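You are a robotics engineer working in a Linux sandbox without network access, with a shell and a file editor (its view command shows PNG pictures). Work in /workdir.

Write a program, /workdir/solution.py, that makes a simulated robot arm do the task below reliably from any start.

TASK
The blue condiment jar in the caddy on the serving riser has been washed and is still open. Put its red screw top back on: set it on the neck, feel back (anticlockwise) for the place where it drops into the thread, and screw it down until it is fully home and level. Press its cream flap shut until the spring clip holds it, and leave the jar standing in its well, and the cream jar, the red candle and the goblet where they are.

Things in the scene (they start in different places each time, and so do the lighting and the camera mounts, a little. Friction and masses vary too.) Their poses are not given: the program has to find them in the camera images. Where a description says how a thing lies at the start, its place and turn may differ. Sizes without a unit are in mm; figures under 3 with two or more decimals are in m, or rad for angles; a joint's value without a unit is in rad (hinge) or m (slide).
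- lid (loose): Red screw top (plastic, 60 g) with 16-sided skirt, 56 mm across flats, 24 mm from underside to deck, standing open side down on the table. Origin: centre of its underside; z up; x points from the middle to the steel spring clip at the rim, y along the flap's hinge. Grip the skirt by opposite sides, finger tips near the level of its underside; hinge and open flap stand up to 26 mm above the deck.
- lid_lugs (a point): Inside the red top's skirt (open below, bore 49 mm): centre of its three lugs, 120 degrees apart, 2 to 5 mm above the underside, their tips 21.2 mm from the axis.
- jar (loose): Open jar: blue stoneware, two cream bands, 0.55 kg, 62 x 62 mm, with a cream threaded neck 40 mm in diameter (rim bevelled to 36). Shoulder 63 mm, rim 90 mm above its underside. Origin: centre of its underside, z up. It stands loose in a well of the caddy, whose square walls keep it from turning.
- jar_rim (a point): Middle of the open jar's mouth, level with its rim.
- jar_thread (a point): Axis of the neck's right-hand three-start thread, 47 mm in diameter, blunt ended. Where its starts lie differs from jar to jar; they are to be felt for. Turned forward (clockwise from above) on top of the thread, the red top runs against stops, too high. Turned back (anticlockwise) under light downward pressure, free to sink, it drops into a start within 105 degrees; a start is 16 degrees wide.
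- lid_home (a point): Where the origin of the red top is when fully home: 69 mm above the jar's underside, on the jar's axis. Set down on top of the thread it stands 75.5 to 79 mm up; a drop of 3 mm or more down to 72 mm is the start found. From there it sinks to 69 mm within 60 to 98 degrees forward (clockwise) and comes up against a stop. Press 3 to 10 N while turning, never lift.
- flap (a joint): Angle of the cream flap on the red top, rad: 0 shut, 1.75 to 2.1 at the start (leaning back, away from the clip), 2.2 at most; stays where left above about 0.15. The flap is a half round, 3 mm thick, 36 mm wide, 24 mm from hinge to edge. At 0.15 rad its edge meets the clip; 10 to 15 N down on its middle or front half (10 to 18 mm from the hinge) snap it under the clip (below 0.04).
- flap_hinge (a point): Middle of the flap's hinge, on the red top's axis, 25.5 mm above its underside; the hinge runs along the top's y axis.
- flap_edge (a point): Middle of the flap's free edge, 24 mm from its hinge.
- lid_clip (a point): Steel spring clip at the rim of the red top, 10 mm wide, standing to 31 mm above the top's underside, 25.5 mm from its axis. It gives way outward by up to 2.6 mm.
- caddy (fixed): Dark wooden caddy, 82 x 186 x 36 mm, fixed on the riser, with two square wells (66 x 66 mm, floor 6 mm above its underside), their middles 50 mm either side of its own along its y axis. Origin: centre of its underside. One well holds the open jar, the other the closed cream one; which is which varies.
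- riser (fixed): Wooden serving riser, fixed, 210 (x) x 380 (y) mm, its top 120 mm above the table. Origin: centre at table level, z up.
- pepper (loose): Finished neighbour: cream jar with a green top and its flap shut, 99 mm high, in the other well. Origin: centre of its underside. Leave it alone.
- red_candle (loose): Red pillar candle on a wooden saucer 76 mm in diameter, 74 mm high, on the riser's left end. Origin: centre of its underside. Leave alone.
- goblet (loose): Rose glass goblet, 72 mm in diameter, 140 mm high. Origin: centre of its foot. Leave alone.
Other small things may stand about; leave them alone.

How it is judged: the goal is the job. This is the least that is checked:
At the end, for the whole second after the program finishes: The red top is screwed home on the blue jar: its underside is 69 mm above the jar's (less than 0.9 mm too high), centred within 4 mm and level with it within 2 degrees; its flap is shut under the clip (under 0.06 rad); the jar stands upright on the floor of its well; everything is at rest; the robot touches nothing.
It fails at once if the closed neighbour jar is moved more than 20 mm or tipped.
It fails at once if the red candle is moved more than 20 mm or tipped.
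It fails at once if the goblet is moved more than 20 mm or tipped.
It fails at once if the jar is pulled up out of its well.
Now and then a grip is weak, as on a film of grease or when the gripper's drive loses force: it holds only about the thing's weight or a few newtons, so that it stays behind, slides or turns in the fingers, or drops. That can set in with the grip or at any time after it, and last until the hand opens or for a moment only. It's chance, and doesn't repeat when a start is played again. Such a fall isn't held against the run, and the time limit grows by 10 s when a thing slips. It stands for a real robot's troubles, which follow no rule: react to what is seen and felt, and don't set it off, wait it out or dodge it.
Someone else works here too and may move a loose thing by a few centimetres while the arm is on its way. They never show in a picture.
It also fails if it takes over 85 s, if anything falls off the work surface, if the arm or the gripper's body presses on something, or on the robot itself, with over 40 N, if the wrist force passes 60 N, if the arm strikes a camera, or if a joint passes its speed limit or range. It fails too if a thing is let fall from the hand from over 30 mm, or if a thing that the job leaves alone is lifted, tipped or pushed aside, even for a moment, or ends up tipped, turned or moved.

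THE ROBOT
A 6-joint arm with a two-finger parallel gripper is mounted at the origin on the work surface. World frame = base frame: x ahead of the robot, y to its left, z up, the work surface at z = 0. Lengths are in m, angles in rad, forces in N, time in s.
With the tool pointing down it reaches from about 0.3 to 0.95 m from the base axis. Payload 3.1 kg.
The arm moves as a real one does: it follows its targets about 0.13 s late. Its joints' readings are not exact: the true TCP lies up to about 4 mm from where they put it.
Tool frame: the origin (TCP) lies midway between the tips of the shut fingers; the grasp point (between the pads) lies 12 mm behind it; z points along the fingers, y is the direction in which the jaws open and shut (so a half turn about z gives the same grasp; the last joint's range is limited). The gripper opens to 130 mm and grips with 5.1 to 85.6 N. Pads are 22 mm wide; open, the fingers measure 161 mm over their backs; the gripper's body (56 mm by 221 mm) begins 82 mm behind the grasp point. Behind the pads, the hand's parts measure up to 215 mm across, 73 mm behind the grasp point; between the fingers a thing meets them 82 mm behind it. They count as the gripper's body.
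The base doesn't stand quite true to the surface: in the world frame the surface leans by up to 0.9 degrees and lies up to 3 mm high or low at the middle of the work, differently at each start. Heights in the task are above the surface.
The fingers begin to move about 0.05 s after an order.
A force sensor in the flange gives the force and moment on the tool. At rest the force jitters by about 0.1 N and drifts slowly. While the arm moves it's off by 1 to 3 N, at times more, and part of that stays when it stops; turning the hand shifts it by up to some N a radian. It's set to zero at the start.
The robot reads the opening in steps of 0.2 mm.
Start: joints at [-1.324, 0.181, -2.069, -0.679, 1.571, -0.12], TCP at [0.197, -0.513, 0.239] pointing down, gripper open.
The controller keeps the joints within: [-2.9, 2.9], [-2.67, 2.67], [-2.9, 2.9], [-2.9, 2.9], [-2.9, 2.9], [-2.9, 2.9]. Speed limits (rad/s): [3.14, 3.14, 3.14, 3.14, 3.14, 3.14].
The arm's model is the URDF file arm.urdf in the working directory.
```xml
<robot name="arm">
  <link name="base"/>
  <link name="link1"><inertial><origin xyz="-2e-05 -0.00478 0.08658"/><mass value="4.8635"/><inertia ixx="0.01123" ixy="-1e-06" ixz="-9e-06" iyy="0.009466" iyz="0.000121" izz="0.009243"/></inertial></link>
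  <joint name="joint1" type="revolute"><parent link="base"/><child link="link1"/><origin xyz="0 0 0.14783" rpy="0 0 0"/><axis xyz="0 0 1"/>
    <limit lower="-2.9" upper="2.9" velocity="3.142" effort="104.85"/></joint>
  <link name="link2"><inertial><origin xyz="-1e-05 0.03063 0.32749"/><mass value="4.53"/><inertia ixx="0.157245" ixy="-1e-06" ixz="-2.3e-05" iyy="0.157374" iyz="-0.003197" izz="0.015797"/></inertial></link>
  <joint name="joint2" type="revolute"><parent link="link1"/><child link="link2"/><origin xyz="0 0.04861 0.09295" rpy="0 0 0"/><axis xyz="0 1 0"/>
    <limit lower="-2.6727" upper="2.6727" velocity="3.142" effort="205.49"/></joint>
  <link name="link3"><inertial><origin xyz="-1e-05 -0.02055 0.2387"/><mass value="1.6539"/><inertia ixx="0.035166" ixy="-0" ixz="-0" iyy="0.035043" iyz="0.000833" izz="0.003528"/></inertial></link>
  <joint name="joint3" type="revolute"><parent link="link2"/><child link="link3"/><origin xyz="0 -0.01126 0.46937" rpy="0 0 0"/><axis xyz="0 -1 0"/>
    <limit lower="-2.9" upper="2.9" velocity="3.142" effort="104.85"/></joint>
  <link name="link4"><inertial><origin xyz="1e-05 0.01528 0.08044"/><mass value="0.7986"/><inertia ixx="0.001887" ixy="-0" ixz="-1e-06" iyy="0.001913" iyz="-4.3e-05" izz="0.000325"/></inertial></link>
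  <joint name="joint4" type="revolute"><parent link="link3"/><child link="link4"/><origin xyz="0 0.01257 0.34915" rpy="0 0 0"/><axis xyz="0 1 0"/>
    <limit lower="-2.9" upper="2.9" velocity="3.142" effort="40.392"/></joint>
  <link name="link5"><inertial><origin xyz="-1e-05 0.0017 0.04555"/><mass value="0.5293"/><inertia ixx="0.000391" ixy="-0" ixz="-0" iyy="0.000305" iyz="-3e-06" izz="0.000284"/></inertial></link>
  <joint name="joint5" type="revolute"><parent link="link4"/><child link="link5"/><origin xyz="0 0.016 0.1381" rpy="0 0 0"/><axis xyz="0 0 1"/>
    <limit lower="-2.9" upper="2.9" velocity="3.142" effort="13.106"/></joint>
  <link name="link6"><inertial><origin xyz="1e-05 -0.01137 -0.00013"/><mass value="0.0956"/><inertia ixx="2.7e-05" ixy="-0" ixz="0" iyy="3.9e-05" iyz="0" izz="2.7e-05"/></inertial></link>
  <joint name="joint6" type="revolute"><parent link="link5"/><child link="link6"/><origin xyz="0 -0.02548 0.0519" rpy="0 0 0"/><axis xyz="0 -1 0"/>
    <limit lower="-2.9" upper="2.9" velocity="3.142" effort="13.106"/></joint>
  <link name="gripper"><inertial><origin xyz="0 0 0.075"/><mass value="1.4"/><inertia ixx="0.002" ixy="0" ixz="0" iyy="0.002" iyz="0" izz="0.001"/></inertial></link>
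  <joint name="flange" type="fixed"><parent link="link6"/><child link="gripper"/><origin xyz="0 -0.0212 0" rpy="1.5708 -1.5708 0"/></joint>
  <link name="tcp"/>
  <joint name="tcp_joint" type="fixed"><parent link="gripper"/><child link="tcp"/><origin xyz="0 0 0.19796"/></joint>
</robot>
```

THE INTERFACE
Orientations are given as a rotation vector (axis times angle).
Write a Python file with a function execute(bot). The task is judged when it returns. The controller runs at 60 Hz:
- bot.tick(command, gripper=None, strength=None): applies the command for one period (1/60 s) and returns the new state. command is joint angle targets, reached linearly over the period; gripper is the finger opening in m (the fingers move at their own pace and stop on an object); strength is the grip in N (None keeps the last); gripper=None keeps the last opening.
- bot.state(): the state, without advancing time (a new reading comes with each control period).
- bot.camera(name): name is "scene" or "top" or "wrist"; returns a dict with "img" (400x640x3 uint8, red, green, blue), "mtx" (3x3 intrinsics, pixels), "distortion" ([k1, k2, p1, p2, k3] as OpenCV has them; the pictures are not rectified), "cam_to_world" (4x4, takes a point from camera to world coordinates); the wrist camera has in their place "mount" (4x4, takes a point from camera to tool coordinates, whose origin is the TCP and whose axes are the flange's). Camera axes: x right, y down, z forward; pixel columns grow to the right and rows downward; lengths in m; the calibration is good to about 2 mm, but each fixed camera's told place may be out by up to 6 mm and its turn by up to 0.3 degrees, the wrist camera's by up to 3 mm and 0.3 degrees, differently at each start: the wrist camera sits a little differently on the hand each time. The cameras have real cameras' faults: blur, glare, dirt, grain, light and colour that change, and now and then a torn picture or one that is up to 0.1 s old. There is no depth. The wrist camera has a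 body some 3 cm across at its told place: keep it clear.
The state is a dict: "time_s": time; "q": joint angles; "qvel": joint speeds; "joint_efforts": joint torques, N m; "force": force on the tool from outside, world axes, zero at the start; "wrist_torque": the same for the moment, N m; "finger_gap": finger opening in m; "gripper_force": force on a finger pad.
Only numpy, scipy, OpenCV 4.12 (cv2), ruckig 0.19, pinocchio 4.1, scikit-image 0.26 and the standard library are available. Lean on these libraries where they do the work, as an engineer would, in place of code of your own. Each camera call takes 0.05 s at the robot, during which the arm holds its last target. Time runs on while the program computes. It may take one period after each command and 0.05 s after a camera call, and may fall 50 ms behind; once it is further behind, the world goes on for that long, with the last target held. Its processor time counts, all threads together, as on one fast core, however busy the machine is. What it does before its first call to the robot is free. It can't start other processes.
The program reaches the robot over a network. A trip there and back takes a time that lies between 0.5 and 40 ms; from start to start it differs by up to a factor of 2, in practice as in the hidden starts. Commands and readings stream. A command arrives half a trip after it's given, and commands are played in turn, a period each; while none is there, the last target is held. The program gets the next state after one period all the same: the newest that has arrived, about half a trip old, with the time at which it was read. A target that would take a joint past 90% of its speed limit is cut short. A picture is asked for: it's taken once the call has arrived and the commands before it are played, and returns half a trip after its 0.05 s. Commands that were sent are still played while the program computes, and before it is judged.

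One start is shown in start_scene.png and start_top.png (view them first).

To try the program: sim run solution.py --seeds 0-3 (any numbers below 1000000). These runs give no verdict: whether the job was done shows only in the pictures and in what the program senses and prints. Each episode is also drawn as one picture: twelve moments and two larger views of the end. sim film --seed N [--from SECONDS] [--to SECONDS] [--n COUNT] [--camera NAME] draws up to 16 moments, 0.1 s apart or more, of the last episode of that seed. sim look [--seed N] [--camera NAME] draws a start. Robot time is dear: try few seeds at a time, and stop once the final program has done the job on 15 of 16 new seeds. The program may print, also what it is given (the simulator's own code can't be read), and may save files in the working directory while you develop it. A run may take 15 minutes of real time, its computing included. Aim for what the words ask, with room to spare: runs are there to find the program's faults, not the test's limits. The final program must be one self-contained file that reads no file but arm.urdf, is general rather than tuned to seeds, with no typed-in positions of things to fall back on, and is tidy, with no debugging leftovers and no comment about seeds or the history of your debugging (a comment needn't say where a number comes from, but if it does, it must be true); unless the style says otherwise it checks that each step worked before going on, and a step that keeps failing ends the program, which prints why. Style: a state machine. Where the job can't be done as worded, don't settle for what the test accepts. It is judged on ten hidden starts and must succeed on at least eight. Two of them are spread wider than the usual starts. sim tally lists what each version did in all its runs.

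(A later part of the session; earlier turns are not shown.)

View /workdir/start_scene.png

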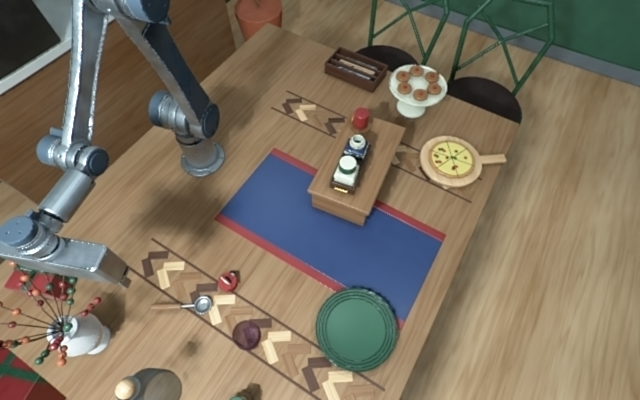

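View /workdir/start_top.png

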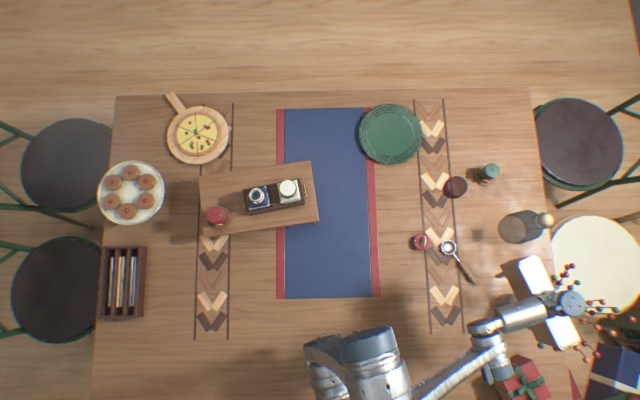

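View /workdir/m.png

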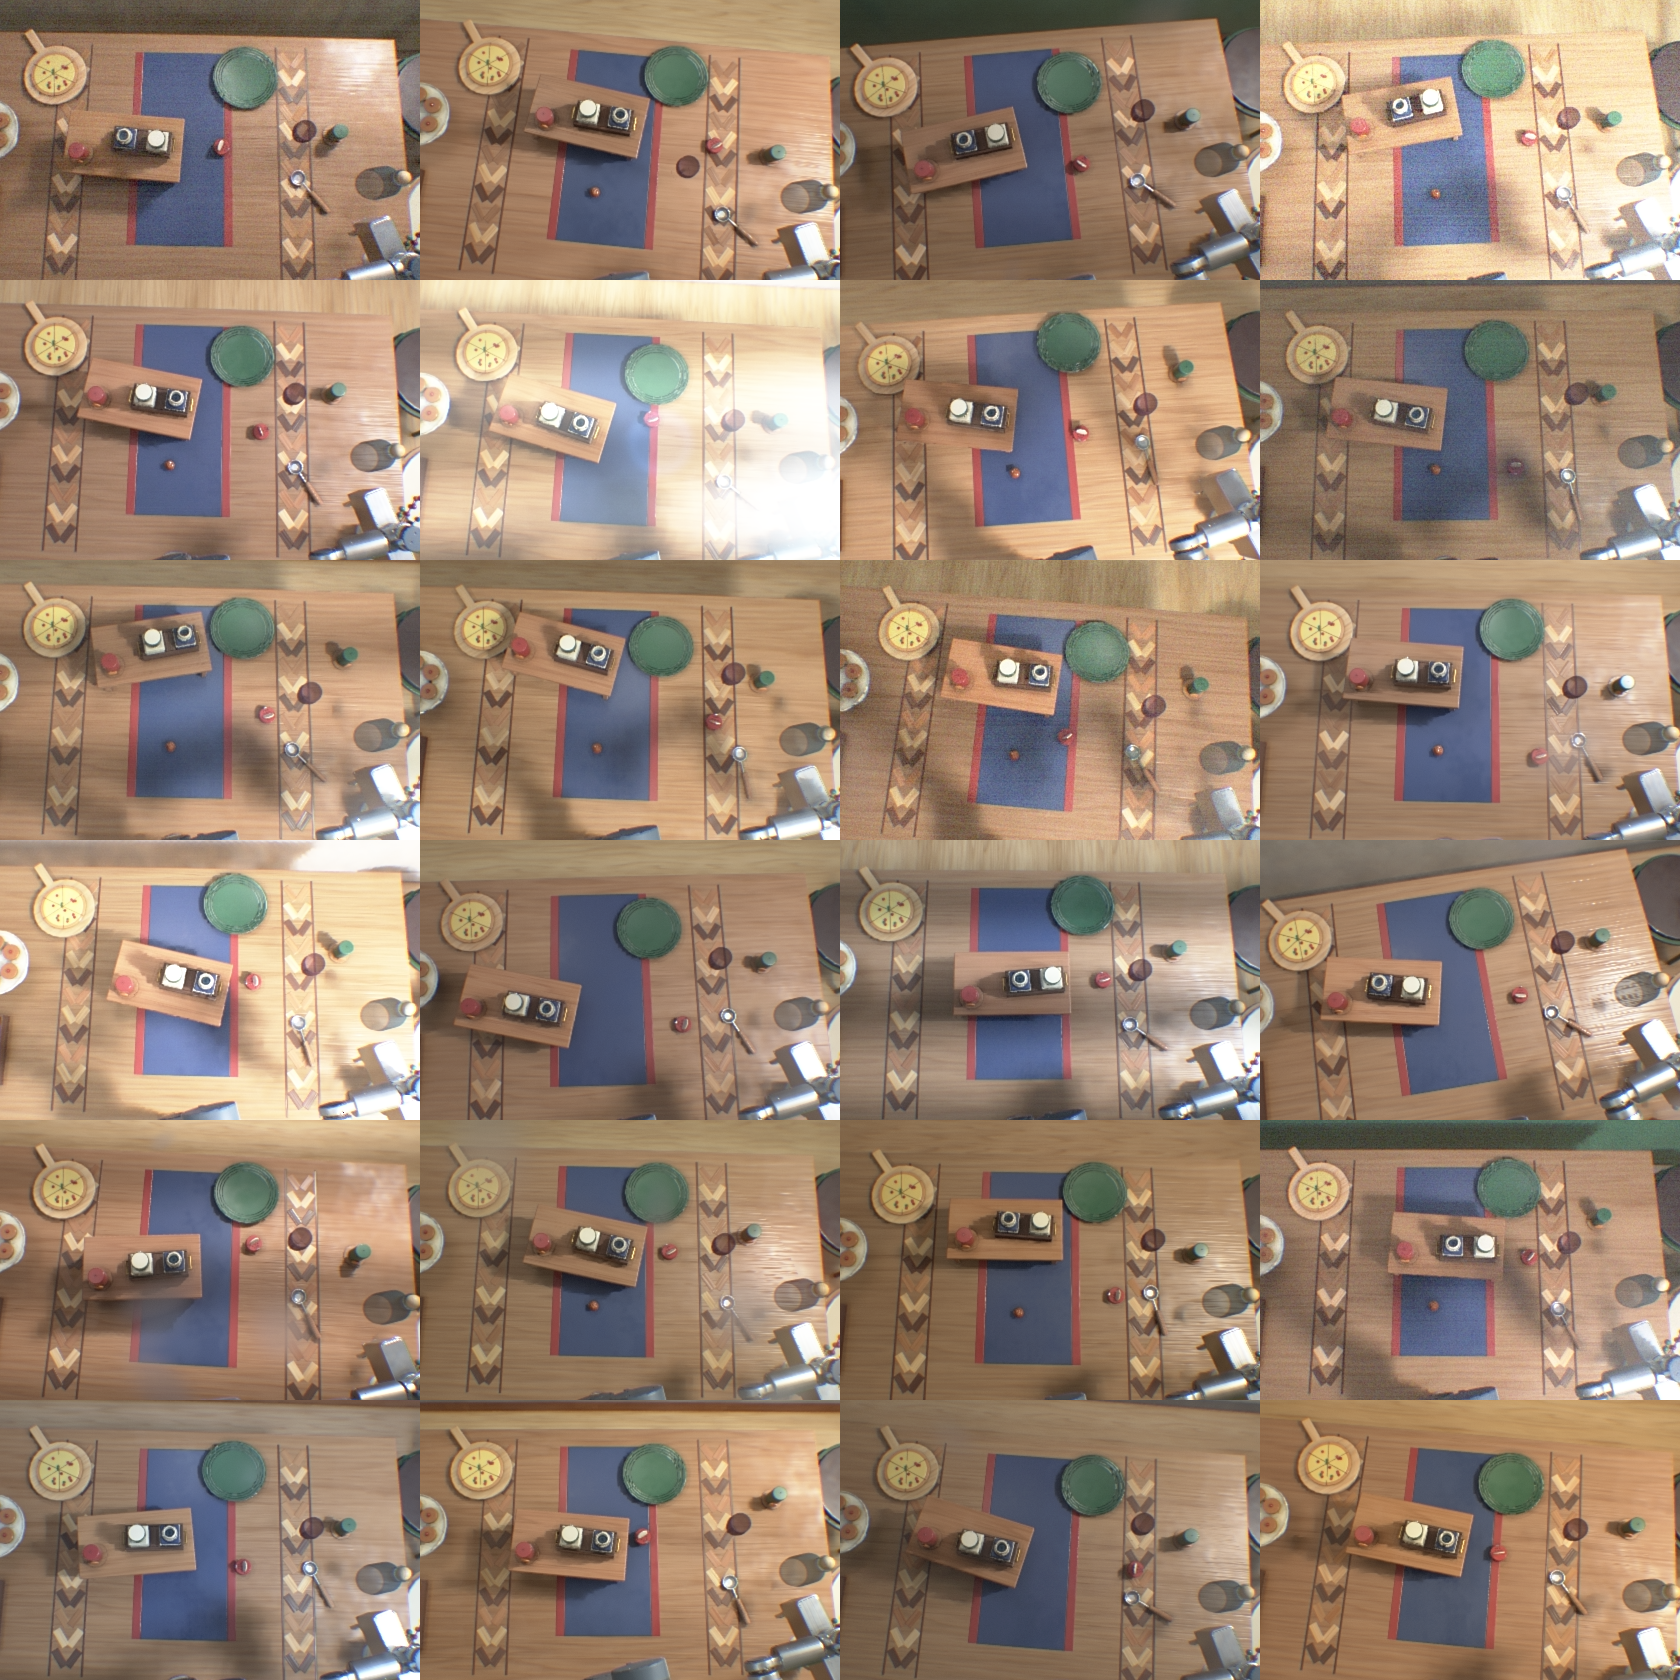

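```bash
cd /workdir; mkdir -p dev data; cat > dev/dump.py <<'E'
import pickle, numpy as np, time
def execute(bot):
    d={n:bot.camera(n) for n in ("scene","top","wrist")}
    d['state']=bot.state()
    pickle.dump(d,open(f'data/dump_{time.time():.3f}.pkl','wb'))
    np.set_printoptions(precision=4,suppress=True)
    for n in ("scene","top","wrist"):
        print(n,{k:v for k,v in d[n].items() if k!='img'})
    print(d['state'])
E
sim run dev/dump.py --seeds 0-1; ls data pics | head -60
```

```text
seed 0: ran (1.47 s)
  peaks (forces smoothed over 0.04 s; joint_speed as a share of its limit): {'wrist_N': 0.29, 'joint_speed': 0.0}
  printed:
    scene {'mtx': array([[366.4778,   0.    , 319.5   ],
           [  0.    , 366.4778, 199.5   ],
           [  0.    ,   0.    ,   1.    ]]), 'distortion': array([-0.05,  0.06,  0.  ,  0.  ,  0.  ]), 'cam_to_world': array([[ 0.8674,  0.4343, -0.2428,  0.7846],
           [ 0.4976, -0.7537,  0.4293, -0.4858],
           [ 0.0034, -0.4933, -0.8699,  1.1313],
           [ 0.    ,  0.    ,  0.    ,  1.    ]])}
    top {'mtx': array([[390.7 ,   0.  , 324.14],
           [  0.  , 390.15, 202.49],
           [  0.  ,   0.  ,   1.  ]]), 'distortion': array([-0.0551,  0.0623, -0.0006,  0.0009, -0.0206]), 'cam_to_world': array([[-0.0237, -0.9765,  0.2144,  0.2575],
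           [-0.9997,  0.0254,  0.0052, -0.0184],
           [-0.0106, -0.2142, -0.9767,  1.3496],
           [ 0.    ,  0.    ,  0.    ,  1.    ]])}
    wrist {'mtx': array([[197.1733,   0.    , 318.0667],
           [  0.    , 196.7133, 198.2667],
           [  0.    ,   0.    ,   1.    ]]), 'distortion': array([0., 0., 0., 0., 0.]), 'mount': array([[-0.0005, -0.9677, -0.2521,  0.0754],
           [ 1.    , -0.0005, -0.    , -0.0053],
           [-0.0001, -0.2521,  0.9677, -0.1767],
           [ 0.    ,  0.    ,  0.    ,  1.    ]])}
    {'time_s': 0.175, 'q': array([-1.3226,  0.1848, -2.0735, -0.6768,  1.5733, -0.1201]), 'qvel': array([ 0.0001,  0.0026, -0.0014,  0.0009, -0.0015,  0.0007]), 'joint_efforts': array([ -0.053 , -21.7761,  14.7139,  -4.3834,   0.1167,  -0.0021]), 'force': array([0.1104, 0.2898, 0.1966]), 'wrist_torque': array([-0.0024, -0.0065,  0.0094]), 'gripper_force': 0.0, 'finger_gap': 0.13041}
seed 1: ran (1.47 s)
  peaks (forces smoothed over 0.04 s; joint_speed as a share of its limit): {'wrist_N': 0.02, 'joint_speed': 0.0}
  printed:
    scene {'mtx': array([[366.4778,   0.    , 319.5   ],
           [  0.    , 366.4778, 199.5   ],
           [  0.    ,   0.    ,   1.    ]]), 'distortion': array([-0.05,  0.06,  0.  ,  0.  ,  0.  ]), 'cam_to_world': array([[ 0.8746,  0.4102, -0.2586,  0.8011],
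           [ 0.4848, -0.7478,  0.4537, -0.4991],
           [-0.0073, -0.5221, -0.8528,  1.0927],
           [ 0.    ,  0.    ,  0.    ,  1.    ]])}
    top {'mtx': array([[390.7 ,   0.  , 324.14],
           [  0.  , 390.15, 202.49],
           [  0.  ,   0.  ,   1.  ]]), 'distortion': array([-0.0551,  0.0623, -0.0006,  0.0009, -0.0206]), 'cam_to_world': array([[-0.0385, -0.9772,  0.2086,  0.2558],
           [-0.9992,  0.0392, -0.001 ,  0.0043],
           [-0.0072, -0.2085, -0.978 ,  1.3719],
           [ 0.    ,  0.    ,  0.    ,  1.    ]])}
    wrist {'mtx': array([[197.1733,   0.    , 318.0667],
           [  0.    , 196.7133, 198.2667],
           [  0.    ,   0.    ,   1.    ]]), 'distortion': array([0., 0., 0., 0., 0.]), 'mount': array([[-0.0005, -0.9677, -0.2521,  0.0754],
           [ 1.    , -0.0005, -0.    , -0.0053],
           [-0.0001, -0.2521,  0.9677, -0.1767],
           [ 0.    ,  0.    ,  0.    ,  1.    ]])}
    {'time_s': 0.175, 'q': array([-1.3256,  0.1808, -2.0693, -0.6767,  1.5682, -0.1201]), 'qvel': array([-0.0006, -0.0008,  0.0003, -0.0003,  0.0002,  0.001 ]), 'joint_efforts': array([  0.23  , -26.4118,  18.5767,  -4.4537,   0.1254,   0.0001]), 'force': array([ 0.0415, -0.0949, -0.2306]), 'wrist_torque': array([-0.0045,  0.0028,  0.0003]), 'gripper_force': 0.0, 'finger_gap': 0.13041}
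2 run
data:
dump_1799216896.793.pkl
dump_1799216897.145.pkl

pics:
look_1.png
look_10.png
look_11.png
look_12.png
look_13.png
look_14.png
look_15.png
look_16.png
look_17.png
look_18.png
look_19.png
look_2.png
look_20.png
look_21.png
look_22.png
look_23.png
look_24.png
look_25.png
look_26.png
look_27.png
look_28.png
look_29.png
look_3.png
look_30.png
look_31.png
look_32.png
look_4.png
look_5.png
look_6.png
look_7.png
look_8.png
look_9.png
```

```bash
cd /workdir; cat > dev/ortho.py <<'E'
import pickle,glob,cv2,numpy as np
def ortho(c,z,x0=.2,x1=.95,y0=-.55,y1=.55,res=.002):
    X,Y=np.meshgrid(np.arange(x1,x0,-res),np.arange(y1,y0,-res),indexing='ij')
    P=np.stack([X,Y,np.full_like(X,z)],-1).reshape(-1,3)
    T=np.linalg.inv(c['cam_to_world'])
    uv=cv2.projectPoints(P,cv2.Rodrigues(T[:3,:3])[0],T[:3,3],c['mtx'],c['distortion'])[0].reshape(*X.shape,2).astype(np.float32)
    return cv2.remap(c['img'],uv,None,cv2.INTER_CUBIC)
if __name__=='__main__':
  rows=[]
  for f in sorted(glob.glob('data/dump*')):
    d=pickle.load(open(f,'rb'))
    for z in (.024,.216):
        rows.append(np.hstack([ortho(d[n],z) for n in('top','scene')]))
  cv2.imwrite('m.png',np.vstack(rows)[...,::-1])
E
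python3 dev/ortho.py
```

View /workdir/m.png

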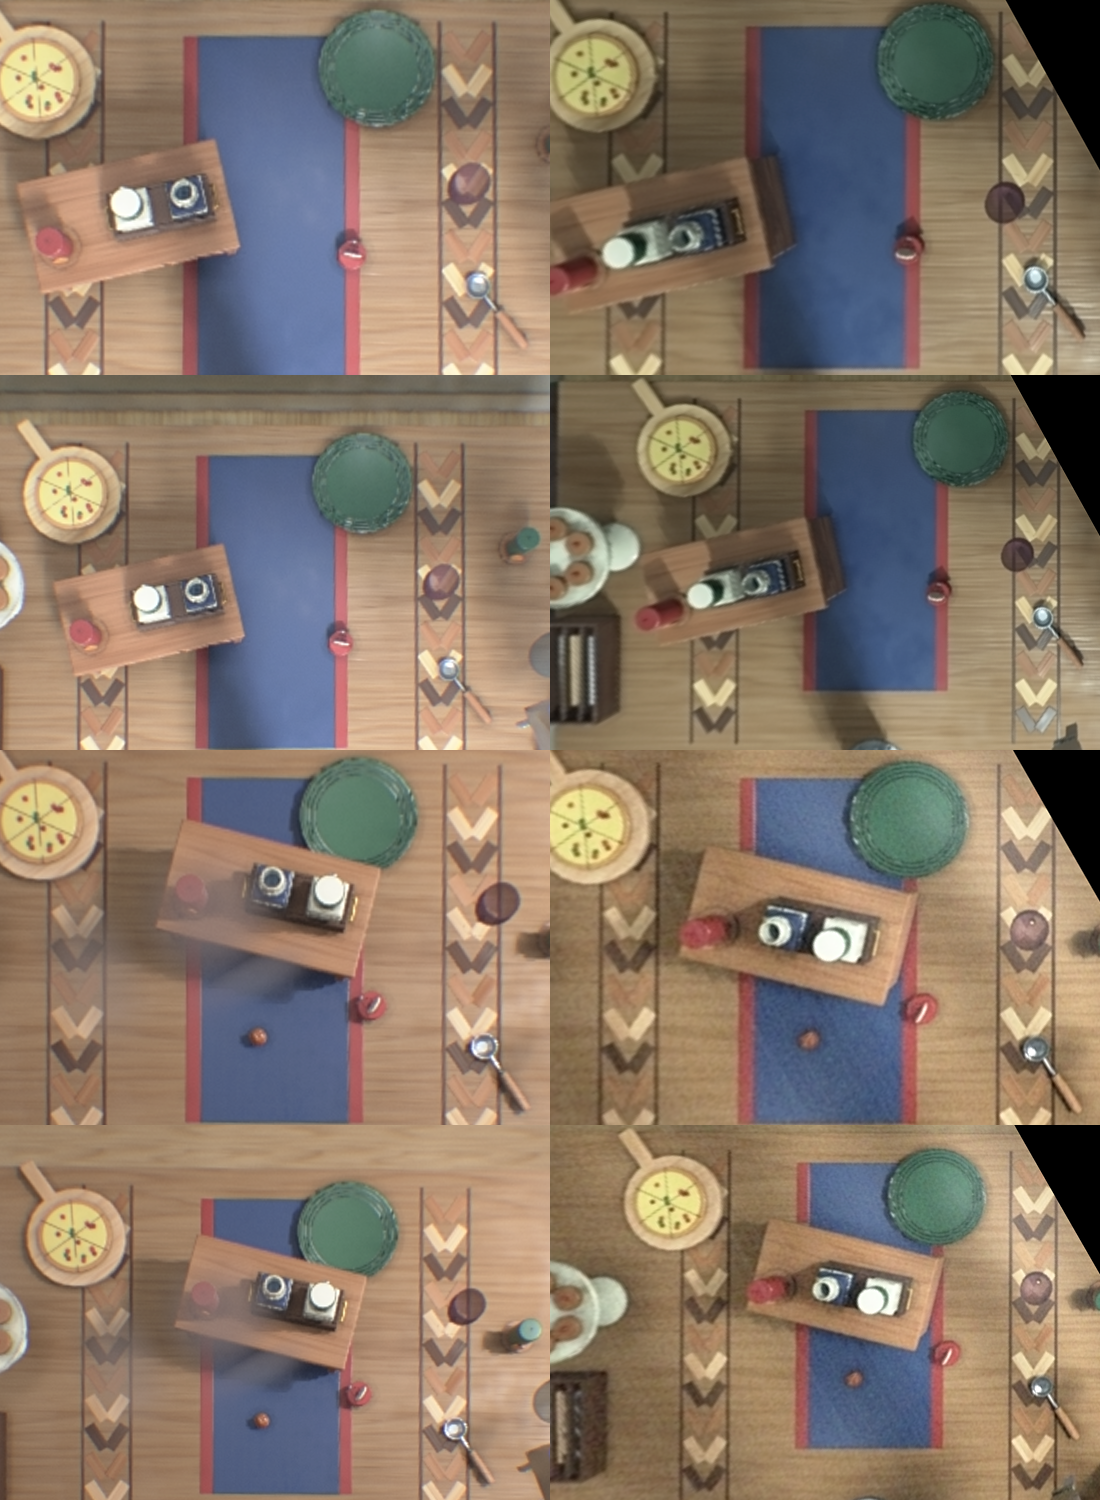

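```bash
cd /workdir; cat > dev/base.py <<'E'
import pickle, time
import numpy as np, cv2, pinocchio as pin
from ruckig import Ruckig, InputParameter, Trajectory
DT=1/60
def down(yaw):
    c,s=np.cos(yaw),np.sin(yaw)
    return np.array([[c,s,0],[s,-c,0],[0,0,-1.]])
class Arm:
    def __init__(s,bot):
        s.m=pin.buildModelFromUrdf('arm.urdf'); s.d=s.m.createData(); s.f=s.m.getFrameId('tcp')
        s.bot=bot; s.st=bot.state(); s.q=np.array(s.st['q']); T=s.fk(s.q)
        s.x=np.r_[T[:3,3],np.arctan2(T[1,0],T[0,0])]; s.log=[]; s.pics=[]; s.tag=''
    def fk(s,q):
        pin.framesForwardKinematics(s.m,s.d,np.asarray(q)); return s.d.oMf[s.f].homogeneous.copy()
    def ik(s,x,q):
        q=q.copy(); R=down(x[3])
        for _ in range(20):
            T=s.fk(q); e=np.r_[x[:3]-T[:3,3],pin.log3(R@T[:3,:3].T)]
            if e@e<1e-13: break
            q+=np.linalg.solve(pin.computeFrameJacobian(s.m,s.d,q,s.f,pin.LOCAL_WORLD_ALIGNED),e)
        return q
    def step(s,x=None,**k):
        if x is not None: s.x=np.array(x,float); s.q=s.ik(s.x,s.q)
        s.st=s.bot.tick(s.q,**k); T=s.fk(s.st['q'])
        s.log.append(dict(s.st,cmd=s.x.copy(),qc=s.q.copy(),T=T,tag=s.tag))
    def wait(s,t,**k):
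        for _ in range(int(t/DT)): s.step(**k)
    def move(s,x,v=.5,w=2.,**k):
        i=InputParameter(4); i.current_position=list(s.x); i.target_position=list(x)
        i.max_velocity=[v,v,v,w]; i.max_acceleration=[1.5,1.5,1.5,6]; i.max_jerk=[10,10,10,40]
        t=Trajectory(4); Ruckig(4).calculate(i,t)
        for j in range(1,int(t.duration/DT)+2): s.step(t.at_time(min(j*DT,t.duration))[0],**k)
    def snap(s,tag,n='wrist'):
        c=s.bot.camera(n); c['T']=s.fk(s.st['q']); c['tag']=tag; c['name']=n;c['t']=s.st['time_s']; s.pics.append(c); return c
    def touch(s,zmin,v=.01,f=5):
        s.wait(.4); f0=np.mean([l['force'][2] for l in s.log[-6:]])
        while s.x[2]>zmin and s.st['force'][2]-f0<f: s.step(s.x-[0,0,v*DT,0])
    def save(s,n): pickle.dump((s.log,s.pics),open(f'data/{n}.pkl','wb'))
E
cat dev/base.py > dev/e1.py; cat >> dev/e1.py <<'E'
def execute(bot):
    a=Arm(bot); print(a.x)
    top=a.snap('top','top'); a.snap('scene','scene')
    s0=top['cam_to_world'][2,3]<1.36
    lid,jar=((.44,-.192),(.616,.008)) if s0 else ((.444,-.154),(.52,.156))
    a.move([*a.x[:2],.36,a.x[3]])
    y0=np.pi/2 if a.x[3]>0 else -np.pi/2
    a.move([*jar,.33,y0],gripper=.08); a.wait(.4); a.snap('jar33'); print(a.q)
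    a.move([*jar,.25,y0]); a.wait(.4); a.snap('jar25')
    a.tag='turn';a.move([*jar,.25,-y0],w=1.5); a.wait(.4); a.snap('jar25b');print(a.q)
    a.tag='';a.move([*jar,.23,-y0],gripper=0); a.wait(.8); a.snap('jar23closed')
    a.move([*jar,.3,-y0],gripper=.085)
    a.move([*lid,.3,y0]); a.wait(.4); a.snap('lid30')
    a.move([*lid,.16,y0]); a.wait(.4); a.snap('lid16')
    y1=y0+ (0 if not s0 else .0)
    a.move([*lid,.07,y0]); a.wait(.4); a.snap('lid07')
    a.move([*lid,.015,y0]); a.tag='touch'; a.touch(-.01); a.wait(.6); a.snap('lid00')
    z=a.x[2]
    for dz in (.0005,.001,.0015,.002,.003,.004):
        a.move([*lid,z+dz,y0]); a.wait(.4)
    a.tag='grip';a.wait(1,gripper=.04,strength=30); a.snap('grip'); print(a.st)
    a.tag='lift';a.move([*lid,.05,y0]); a.wait(.4); a.snap('lift')
    a.move([*lid,.27,y0]);a.move([*jar,.27,y0]); a.move([*jar,.23,y0]);a.wait(.4); a.snap('held')
    a.save('e1_%d'%(0 if s0 else 1))
E
sim run dev/e1.py --seeds 1
```

```text
seed 1: ran (26.81 s)
  peaks (forces smoothed over 0.04 s; joint_speed as a share of its limit): {'wrist_N': 21.73, 'joint_speed': 0.57}
  printed:
    [ 0.19573121 -0.51320352  0.23796577 -1.20549363]
    [ 0.16973348  0.05708062 -1.90992337 -0.39620405  1.57079695  1.74052613]
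    [ 0.16973358  0.14996371 -2.06703126 -0.64620227  1.57079571 -1.40106642]
    {'time_s': 21.4083, 'q': array([-0.47445364,  0.71226423, -2.5194228 , -1.66103045,  1.57242315,
            1.09622584]), 'qvel': array([-9.96643667e-04, -2.93308715e-04, -7.52137752e-04, -3.35794360e-05,
           -6.11924069e-05, -1.09391278e-04]), 'joint_efforts': array([ -0.64447731, -31.57295843,   5.78990389,  -3.17857775,
             0.29458219,   0.28452066]), 'force': array([-1.52028871, -0.71177213,  0.62354699]), 'wrist_torque': array([ 0.02828085,  0.06440678, -0.02018305]), 'gripper_force': 29.995005205786356, 'finger_gap': 0.05607}
seed 1 drawn, picture: /workdir/pics/film_3_1.png
1 run
```

```bash
cd /workdir; cat > dev/show.py <<'E'
import pickle,sys,cv2,numpy as np
log,pics=pickle.load(open(sys.argv[1],'rb'))[:2]
im=[]
for p in pics:
    if p['name']!='wrist': continue
    i=p['img'][60:300,170:470]; i=cv2.resize(i,None,fx=1.8,fy=1.8,interpolation=cv2.INTER_CUBIC); cv2.putText(i,f"{p['tag']} {p['t']:.1f}",(5,20),0,.7,(255,255,0),2); im.append(i)
while len(im)%3: im.append(im[0]*0)
cv2.imwrite('m.png',np.vstack([np.hstack(im[i:i+3]) for i in range(0,len(im),3)])[...,::-1])
E
python3 dev/show.py data/e1_1.pkl; python3 -c "import matplotlib; print(matplotlib.__version__)"
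```

View /workdir/m.png

View /workdir/pics/film_3_1.png

```text
Traceback (most recent call last):
  File "<string>", line 1, in <module>
    import matplotlib; print(matplotlib.__version__)
    ^^^^^^^^^^^^^^^^^
ModuleNotFoundError: No module named 'matplotlib'
```

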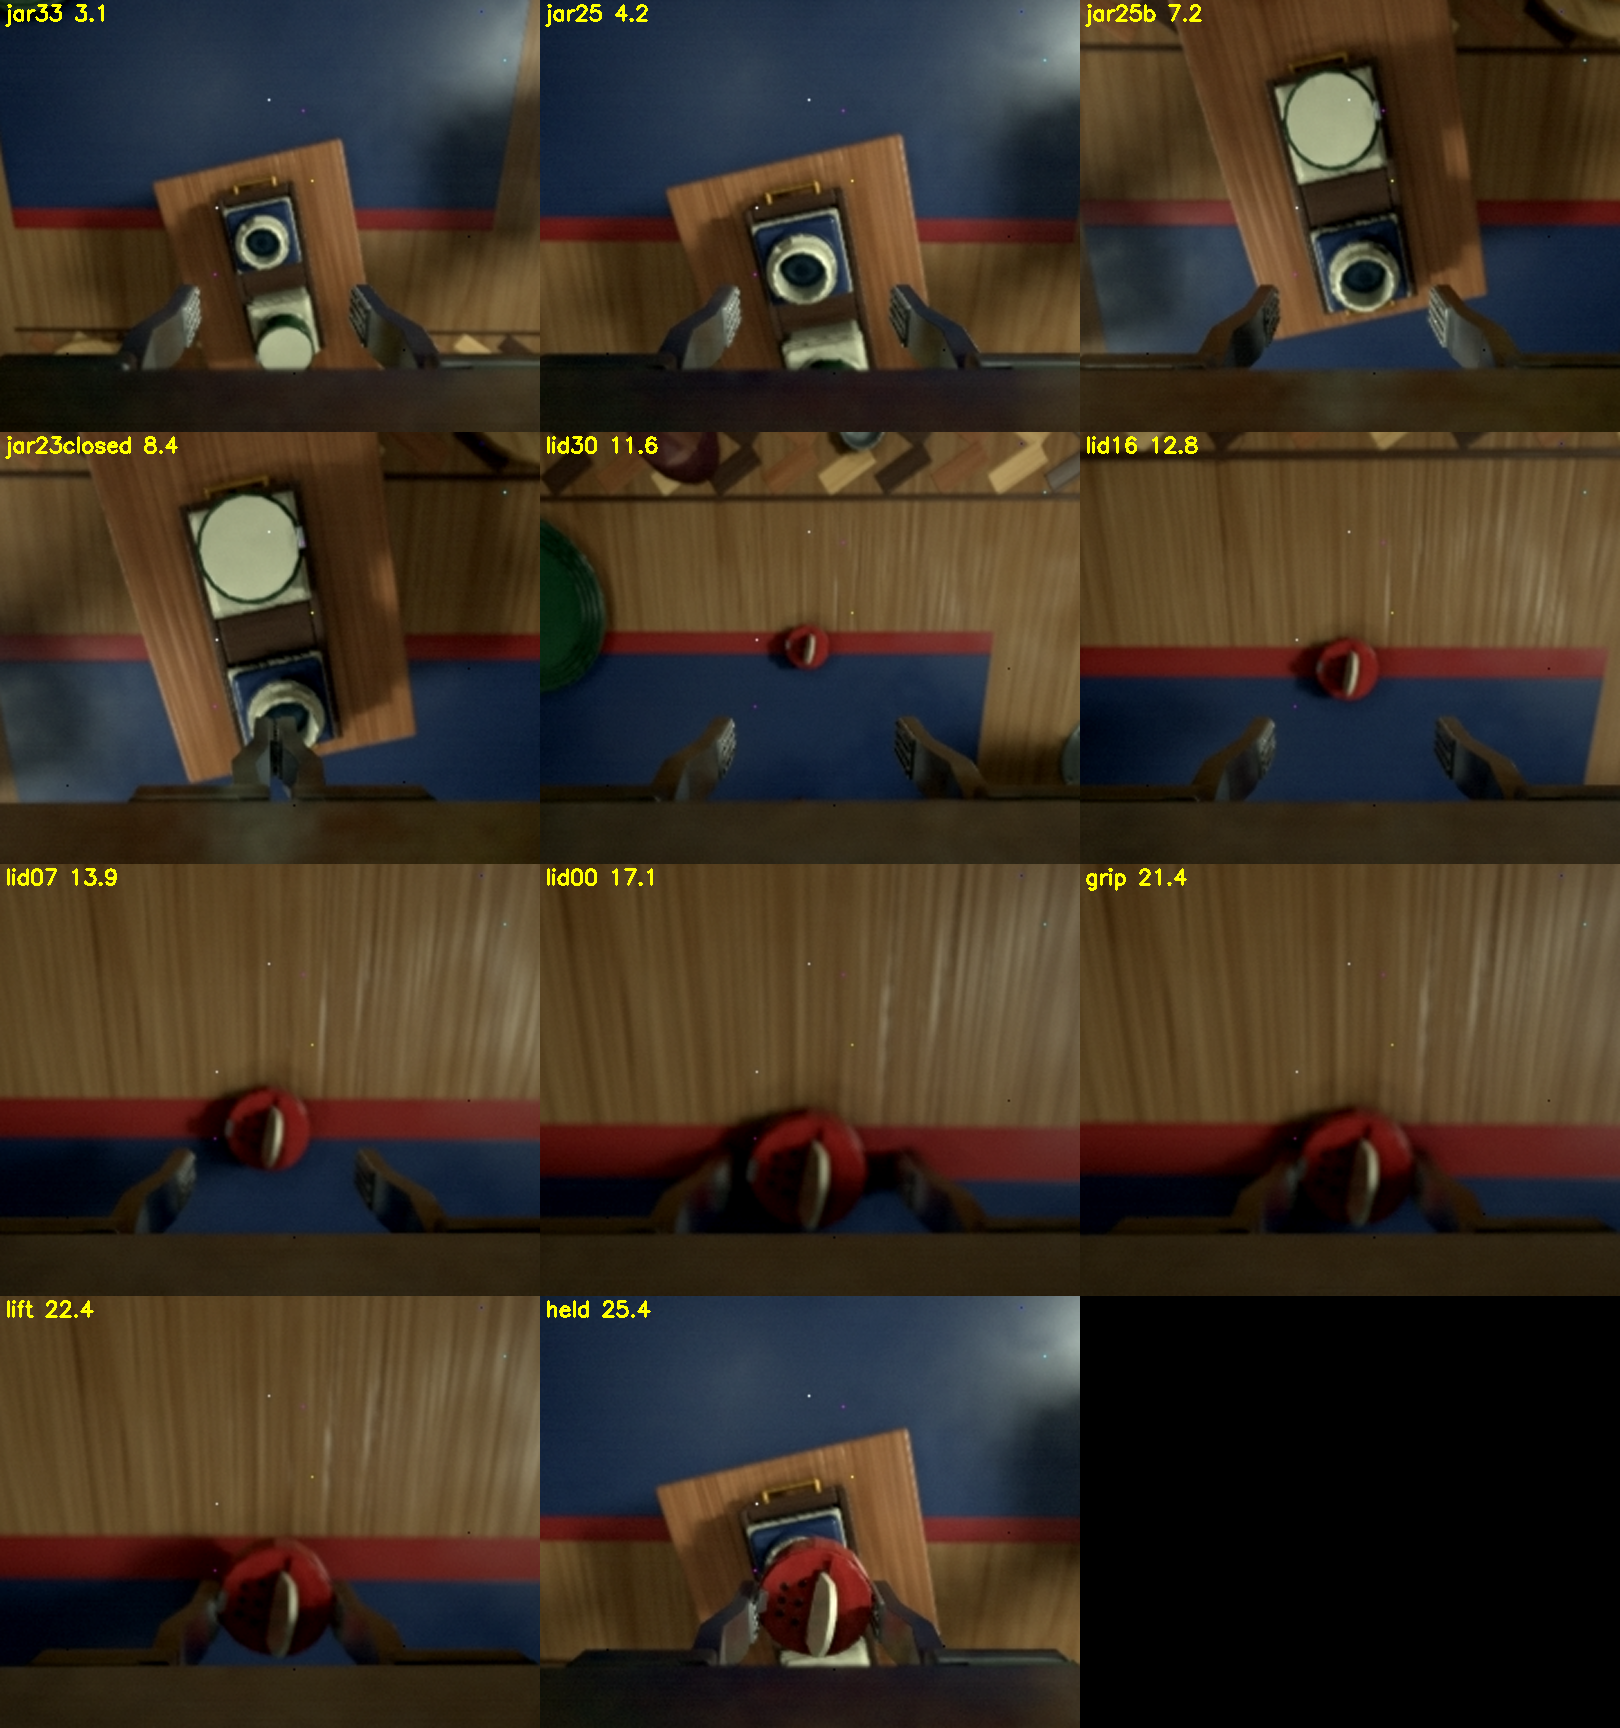

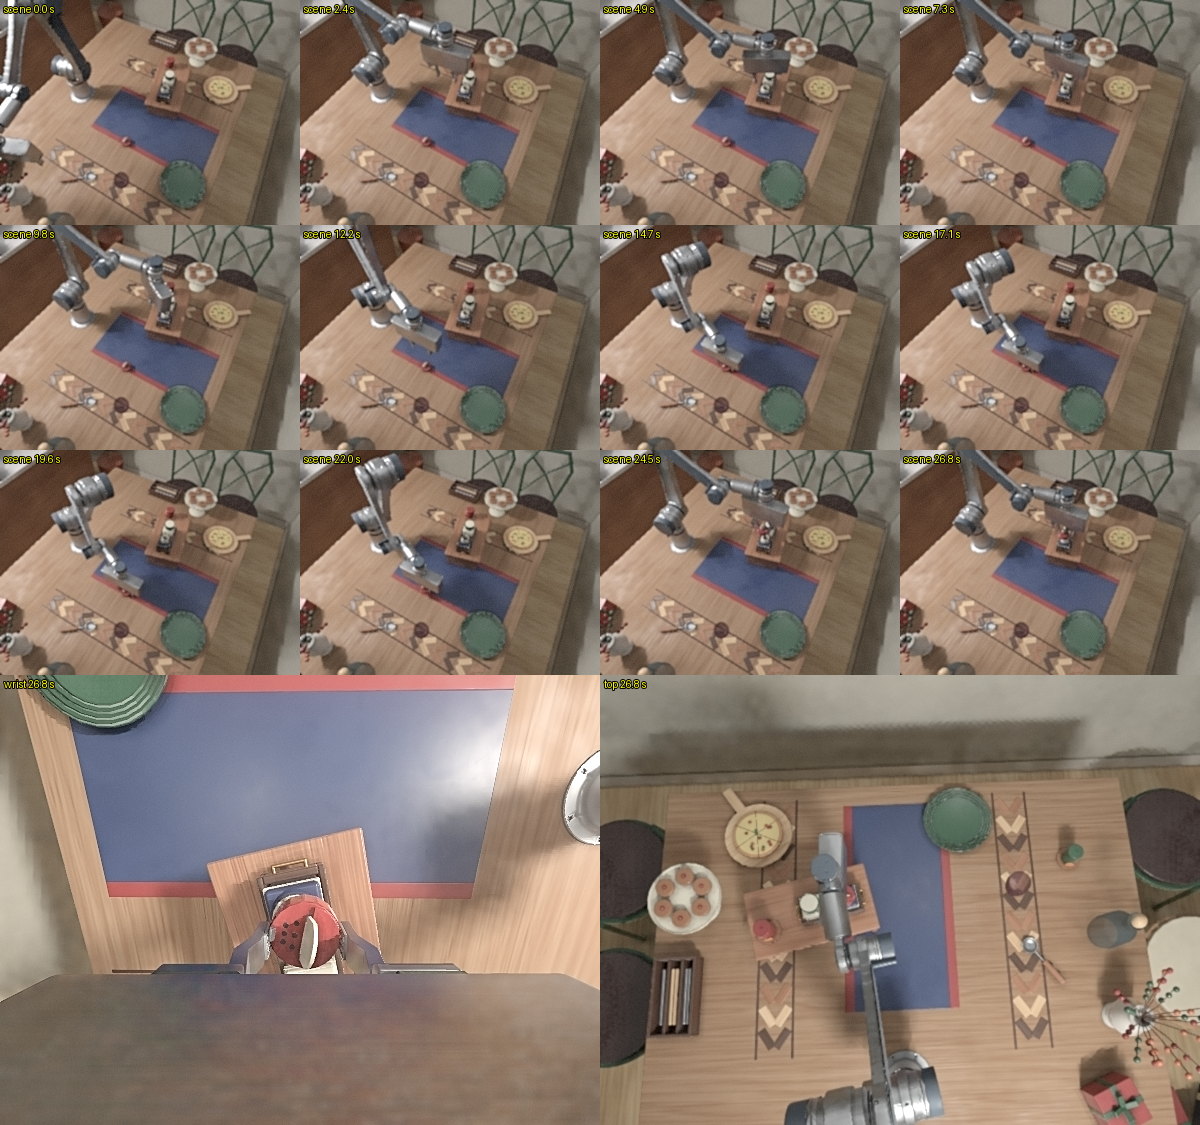

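```bash
cd /workdir; cat > dev/plot.py <<'E'
import cv2,numpy as np
def plot(t,panels,fn='p.png',W=1500,H=190):
    out=[]
    cols=[(200,0,0),(0,150,0),(0,0,220),(0,150,200),(150,0,150)]
    t=np.asarray(t)
    for name,ys in panels:
        ys=np.atleast_2d(np.asarray(ys,float)); im=np.full((H,W,3),255,np.uint8)
        lo,hi=np.nanmin(ys),np.nanmax(ys); hi+=1e-9
        X=lambda v:(70+(v-t[0])/(t[-1]-t[0])*(W-80)); Y=lambda v:H-12-(v-lo)/(hi-lo)*(H-24)
        for v in np.linspace(lo,hi,6):
            cv2.line(im,(70,int(Y(v))),(W,int(Y(v))),(225,)*3); cv2.putText(im,f'{v:.4g}',(0,int(Y(v))+4),0,.42,(0,0,0))
        for v in np.arange(np.ceil(t[0]),t[-1],max(1,int((t[-1]-t[0])/25))):
            cv2.line(im,(int(X(v)),0),(int(X(v)),H),(225,)*3); cv2.putText(im,f'{v:.0f}',(int(X(v)),H-2),0,.4,(0,0,0))
        for y,c in zip(ys,cols): cv2.polylines(im,[np.c_[X(t),Y(y)].astype(np.int32)],False,c,1,cv2.LINE_AA)
        cv2.putText(im,name,(80,14),0,.55,(0,0,0)); cv2.line(im,(0,H-1),(W,H-1),(0,0,0)); out.append(im)
    cv2.imwrite(fn,np.vstack(out))
E
cat > dev/a1.py <<'E'
import pickle,sys,cv2,numpy as np
from plot import plot
log,pics=pickle.load(open('data/e1_1.pkl','rb'))
g=lambda k:np.array([l[k] for l in log])
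t=g('time_s');T=g('T');c=g('cmd')
plot(t,[('F',np.clip(g('force').T,-5,8)),('M',g('wrist_torque').T),('err mm',np.clip((T[:,:3,3]-c[:,:3]).T*1e3,-3,3)),('qerr mrad',np.clip((g('q')-g('qc')).T[:5]*1e3,-5,5)),('z',[np.minimum(T[:,2,3],.02),np.minimum(c[:,2],.02)]),('gap',g('finger_gap')),('yaw',c[:,3])])
for l in log:
    if l['tag']=='touch' and 15.9<l['time_s']<20.5 and int(l['time_s']*60)%4==0: print(f"{l['time_s']:.2f} {l['cmd'][2]*1e3:.2f} {l['T'][2,3]*1e3:.2f} {l['force'][2]:.2f}")
P={p['tag']:p for p in pics}
z=lambda k,r,c:cv2.resize(P[k]['img'][r-45:r+45,c-45:c+45],None,fx=6,fy=6,interpolation=cv2.INTER_CUBIC)
im=np.vstack([np.hstack([z('jar25',210,316),z('jar25b',213,328),z('jar33',195,316)]),np.hstack([z('held',225,324),z('lid07',208,318),z('lid16',192,318)])])
cv2.imwrite('m.png',(255*(im/255.)**.7).astype(np.uint8)[...,::-1])
E
python3 dev/a1.py
```

View /workdir/m.png

View /workdir/p.png

```text
15.94 5.33 6.63 0.39
16.01 4.67 5.98 0.45
16.07 4.00 5.31 0.09
16.14 3.33 4.63 0.13
16.21 2.67 3.97 0.20
16.27 2.00 3.32 0.41
16.34 1.33 2.65 0.40
16.41 0.67 1.97 0.59
16.48 -0.00 1.31 0.12
16.54 -0.33 1.04 14.17
16.61 -0.33 0.99 17.10
16.68 -0.33 1.00 20.24
16.74 -0.33 1.02 20.92
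16.81 -0.33 1.02 20.83
16.88 -0.33 1.01 20.73
16.94 -0.33 1.02 21.04
17.01 -0.33 1.01 20.77
17.07 -0.33 1.01 20.50
17.21 -0.27 1.01 20.97
17.27 0.16 1.02 21.25
17.34 0.17 1.01 20.46
17.41 0.17 1.01 20.46
17.48 0.17 1.02 20.96
17.54 0.17 1.02 20.92
17.61 0.17 1.02 20.87
17.68 0.17 1.03 20.89
17.74 0.23 1.01 20.72
17.81 0.66 1.02 21.07
17.88 0.67 1.01 20.68
17.94 0.67 1.01 21.09
18.01 0.67 1.02 20.85
18.07 0.67 1.03 21.16
18.14 0.67 1.02 20.56
18.21 0.67 1.02 20.45
18.27 0.73 1.02 20.75
18.34 1.16 1.03 18.41
18.41 1.17 1.06 13.55
18.48 1.17 1.07 11.53
18.54 1.17 1.07 10.74
18.61 1.17 1.06 10.20
18.68 1.17 1.07 10.04
18.74 1.17 1.07 10.40
18.81 1.23 1.06 10.25
18.88 1.66 1.08 8.73
18.94 1.67 1.12 4.94
19.01 1.67 1.13 4.35
19.07 1.67 1.12 3.23
19.14 1.67 1.07 2.81
19.21 1.67 1.05 2.05
19.27 1.67 1.05 1.42
19.34 1.73 1.04 0.71
19.41 2.49 1.07 0.04
19.48 2.67 1.48 -0.05
19.54 2.67 2.01 0.10
19.61 2.67 2.31 0.17
19.68 2.67 2.47 0.29
19.74 2.67 2.54 0.21
19.81 2.67 2.58 0.13
19.88 2.67 2.61 -0.05
19.94 3.30 2.63 -0.28
20.01 3.67 2.87 -0.33
20.07 3.67 3.29 -0.12
20.14 3.67 3.53 -0.11
20.21 3.67 3.62 -0.21
20.27 3.67 3.66 -0.08
20.34 3.67 3.66 -0.21
20.41 3.67 3.66 -0.32
```

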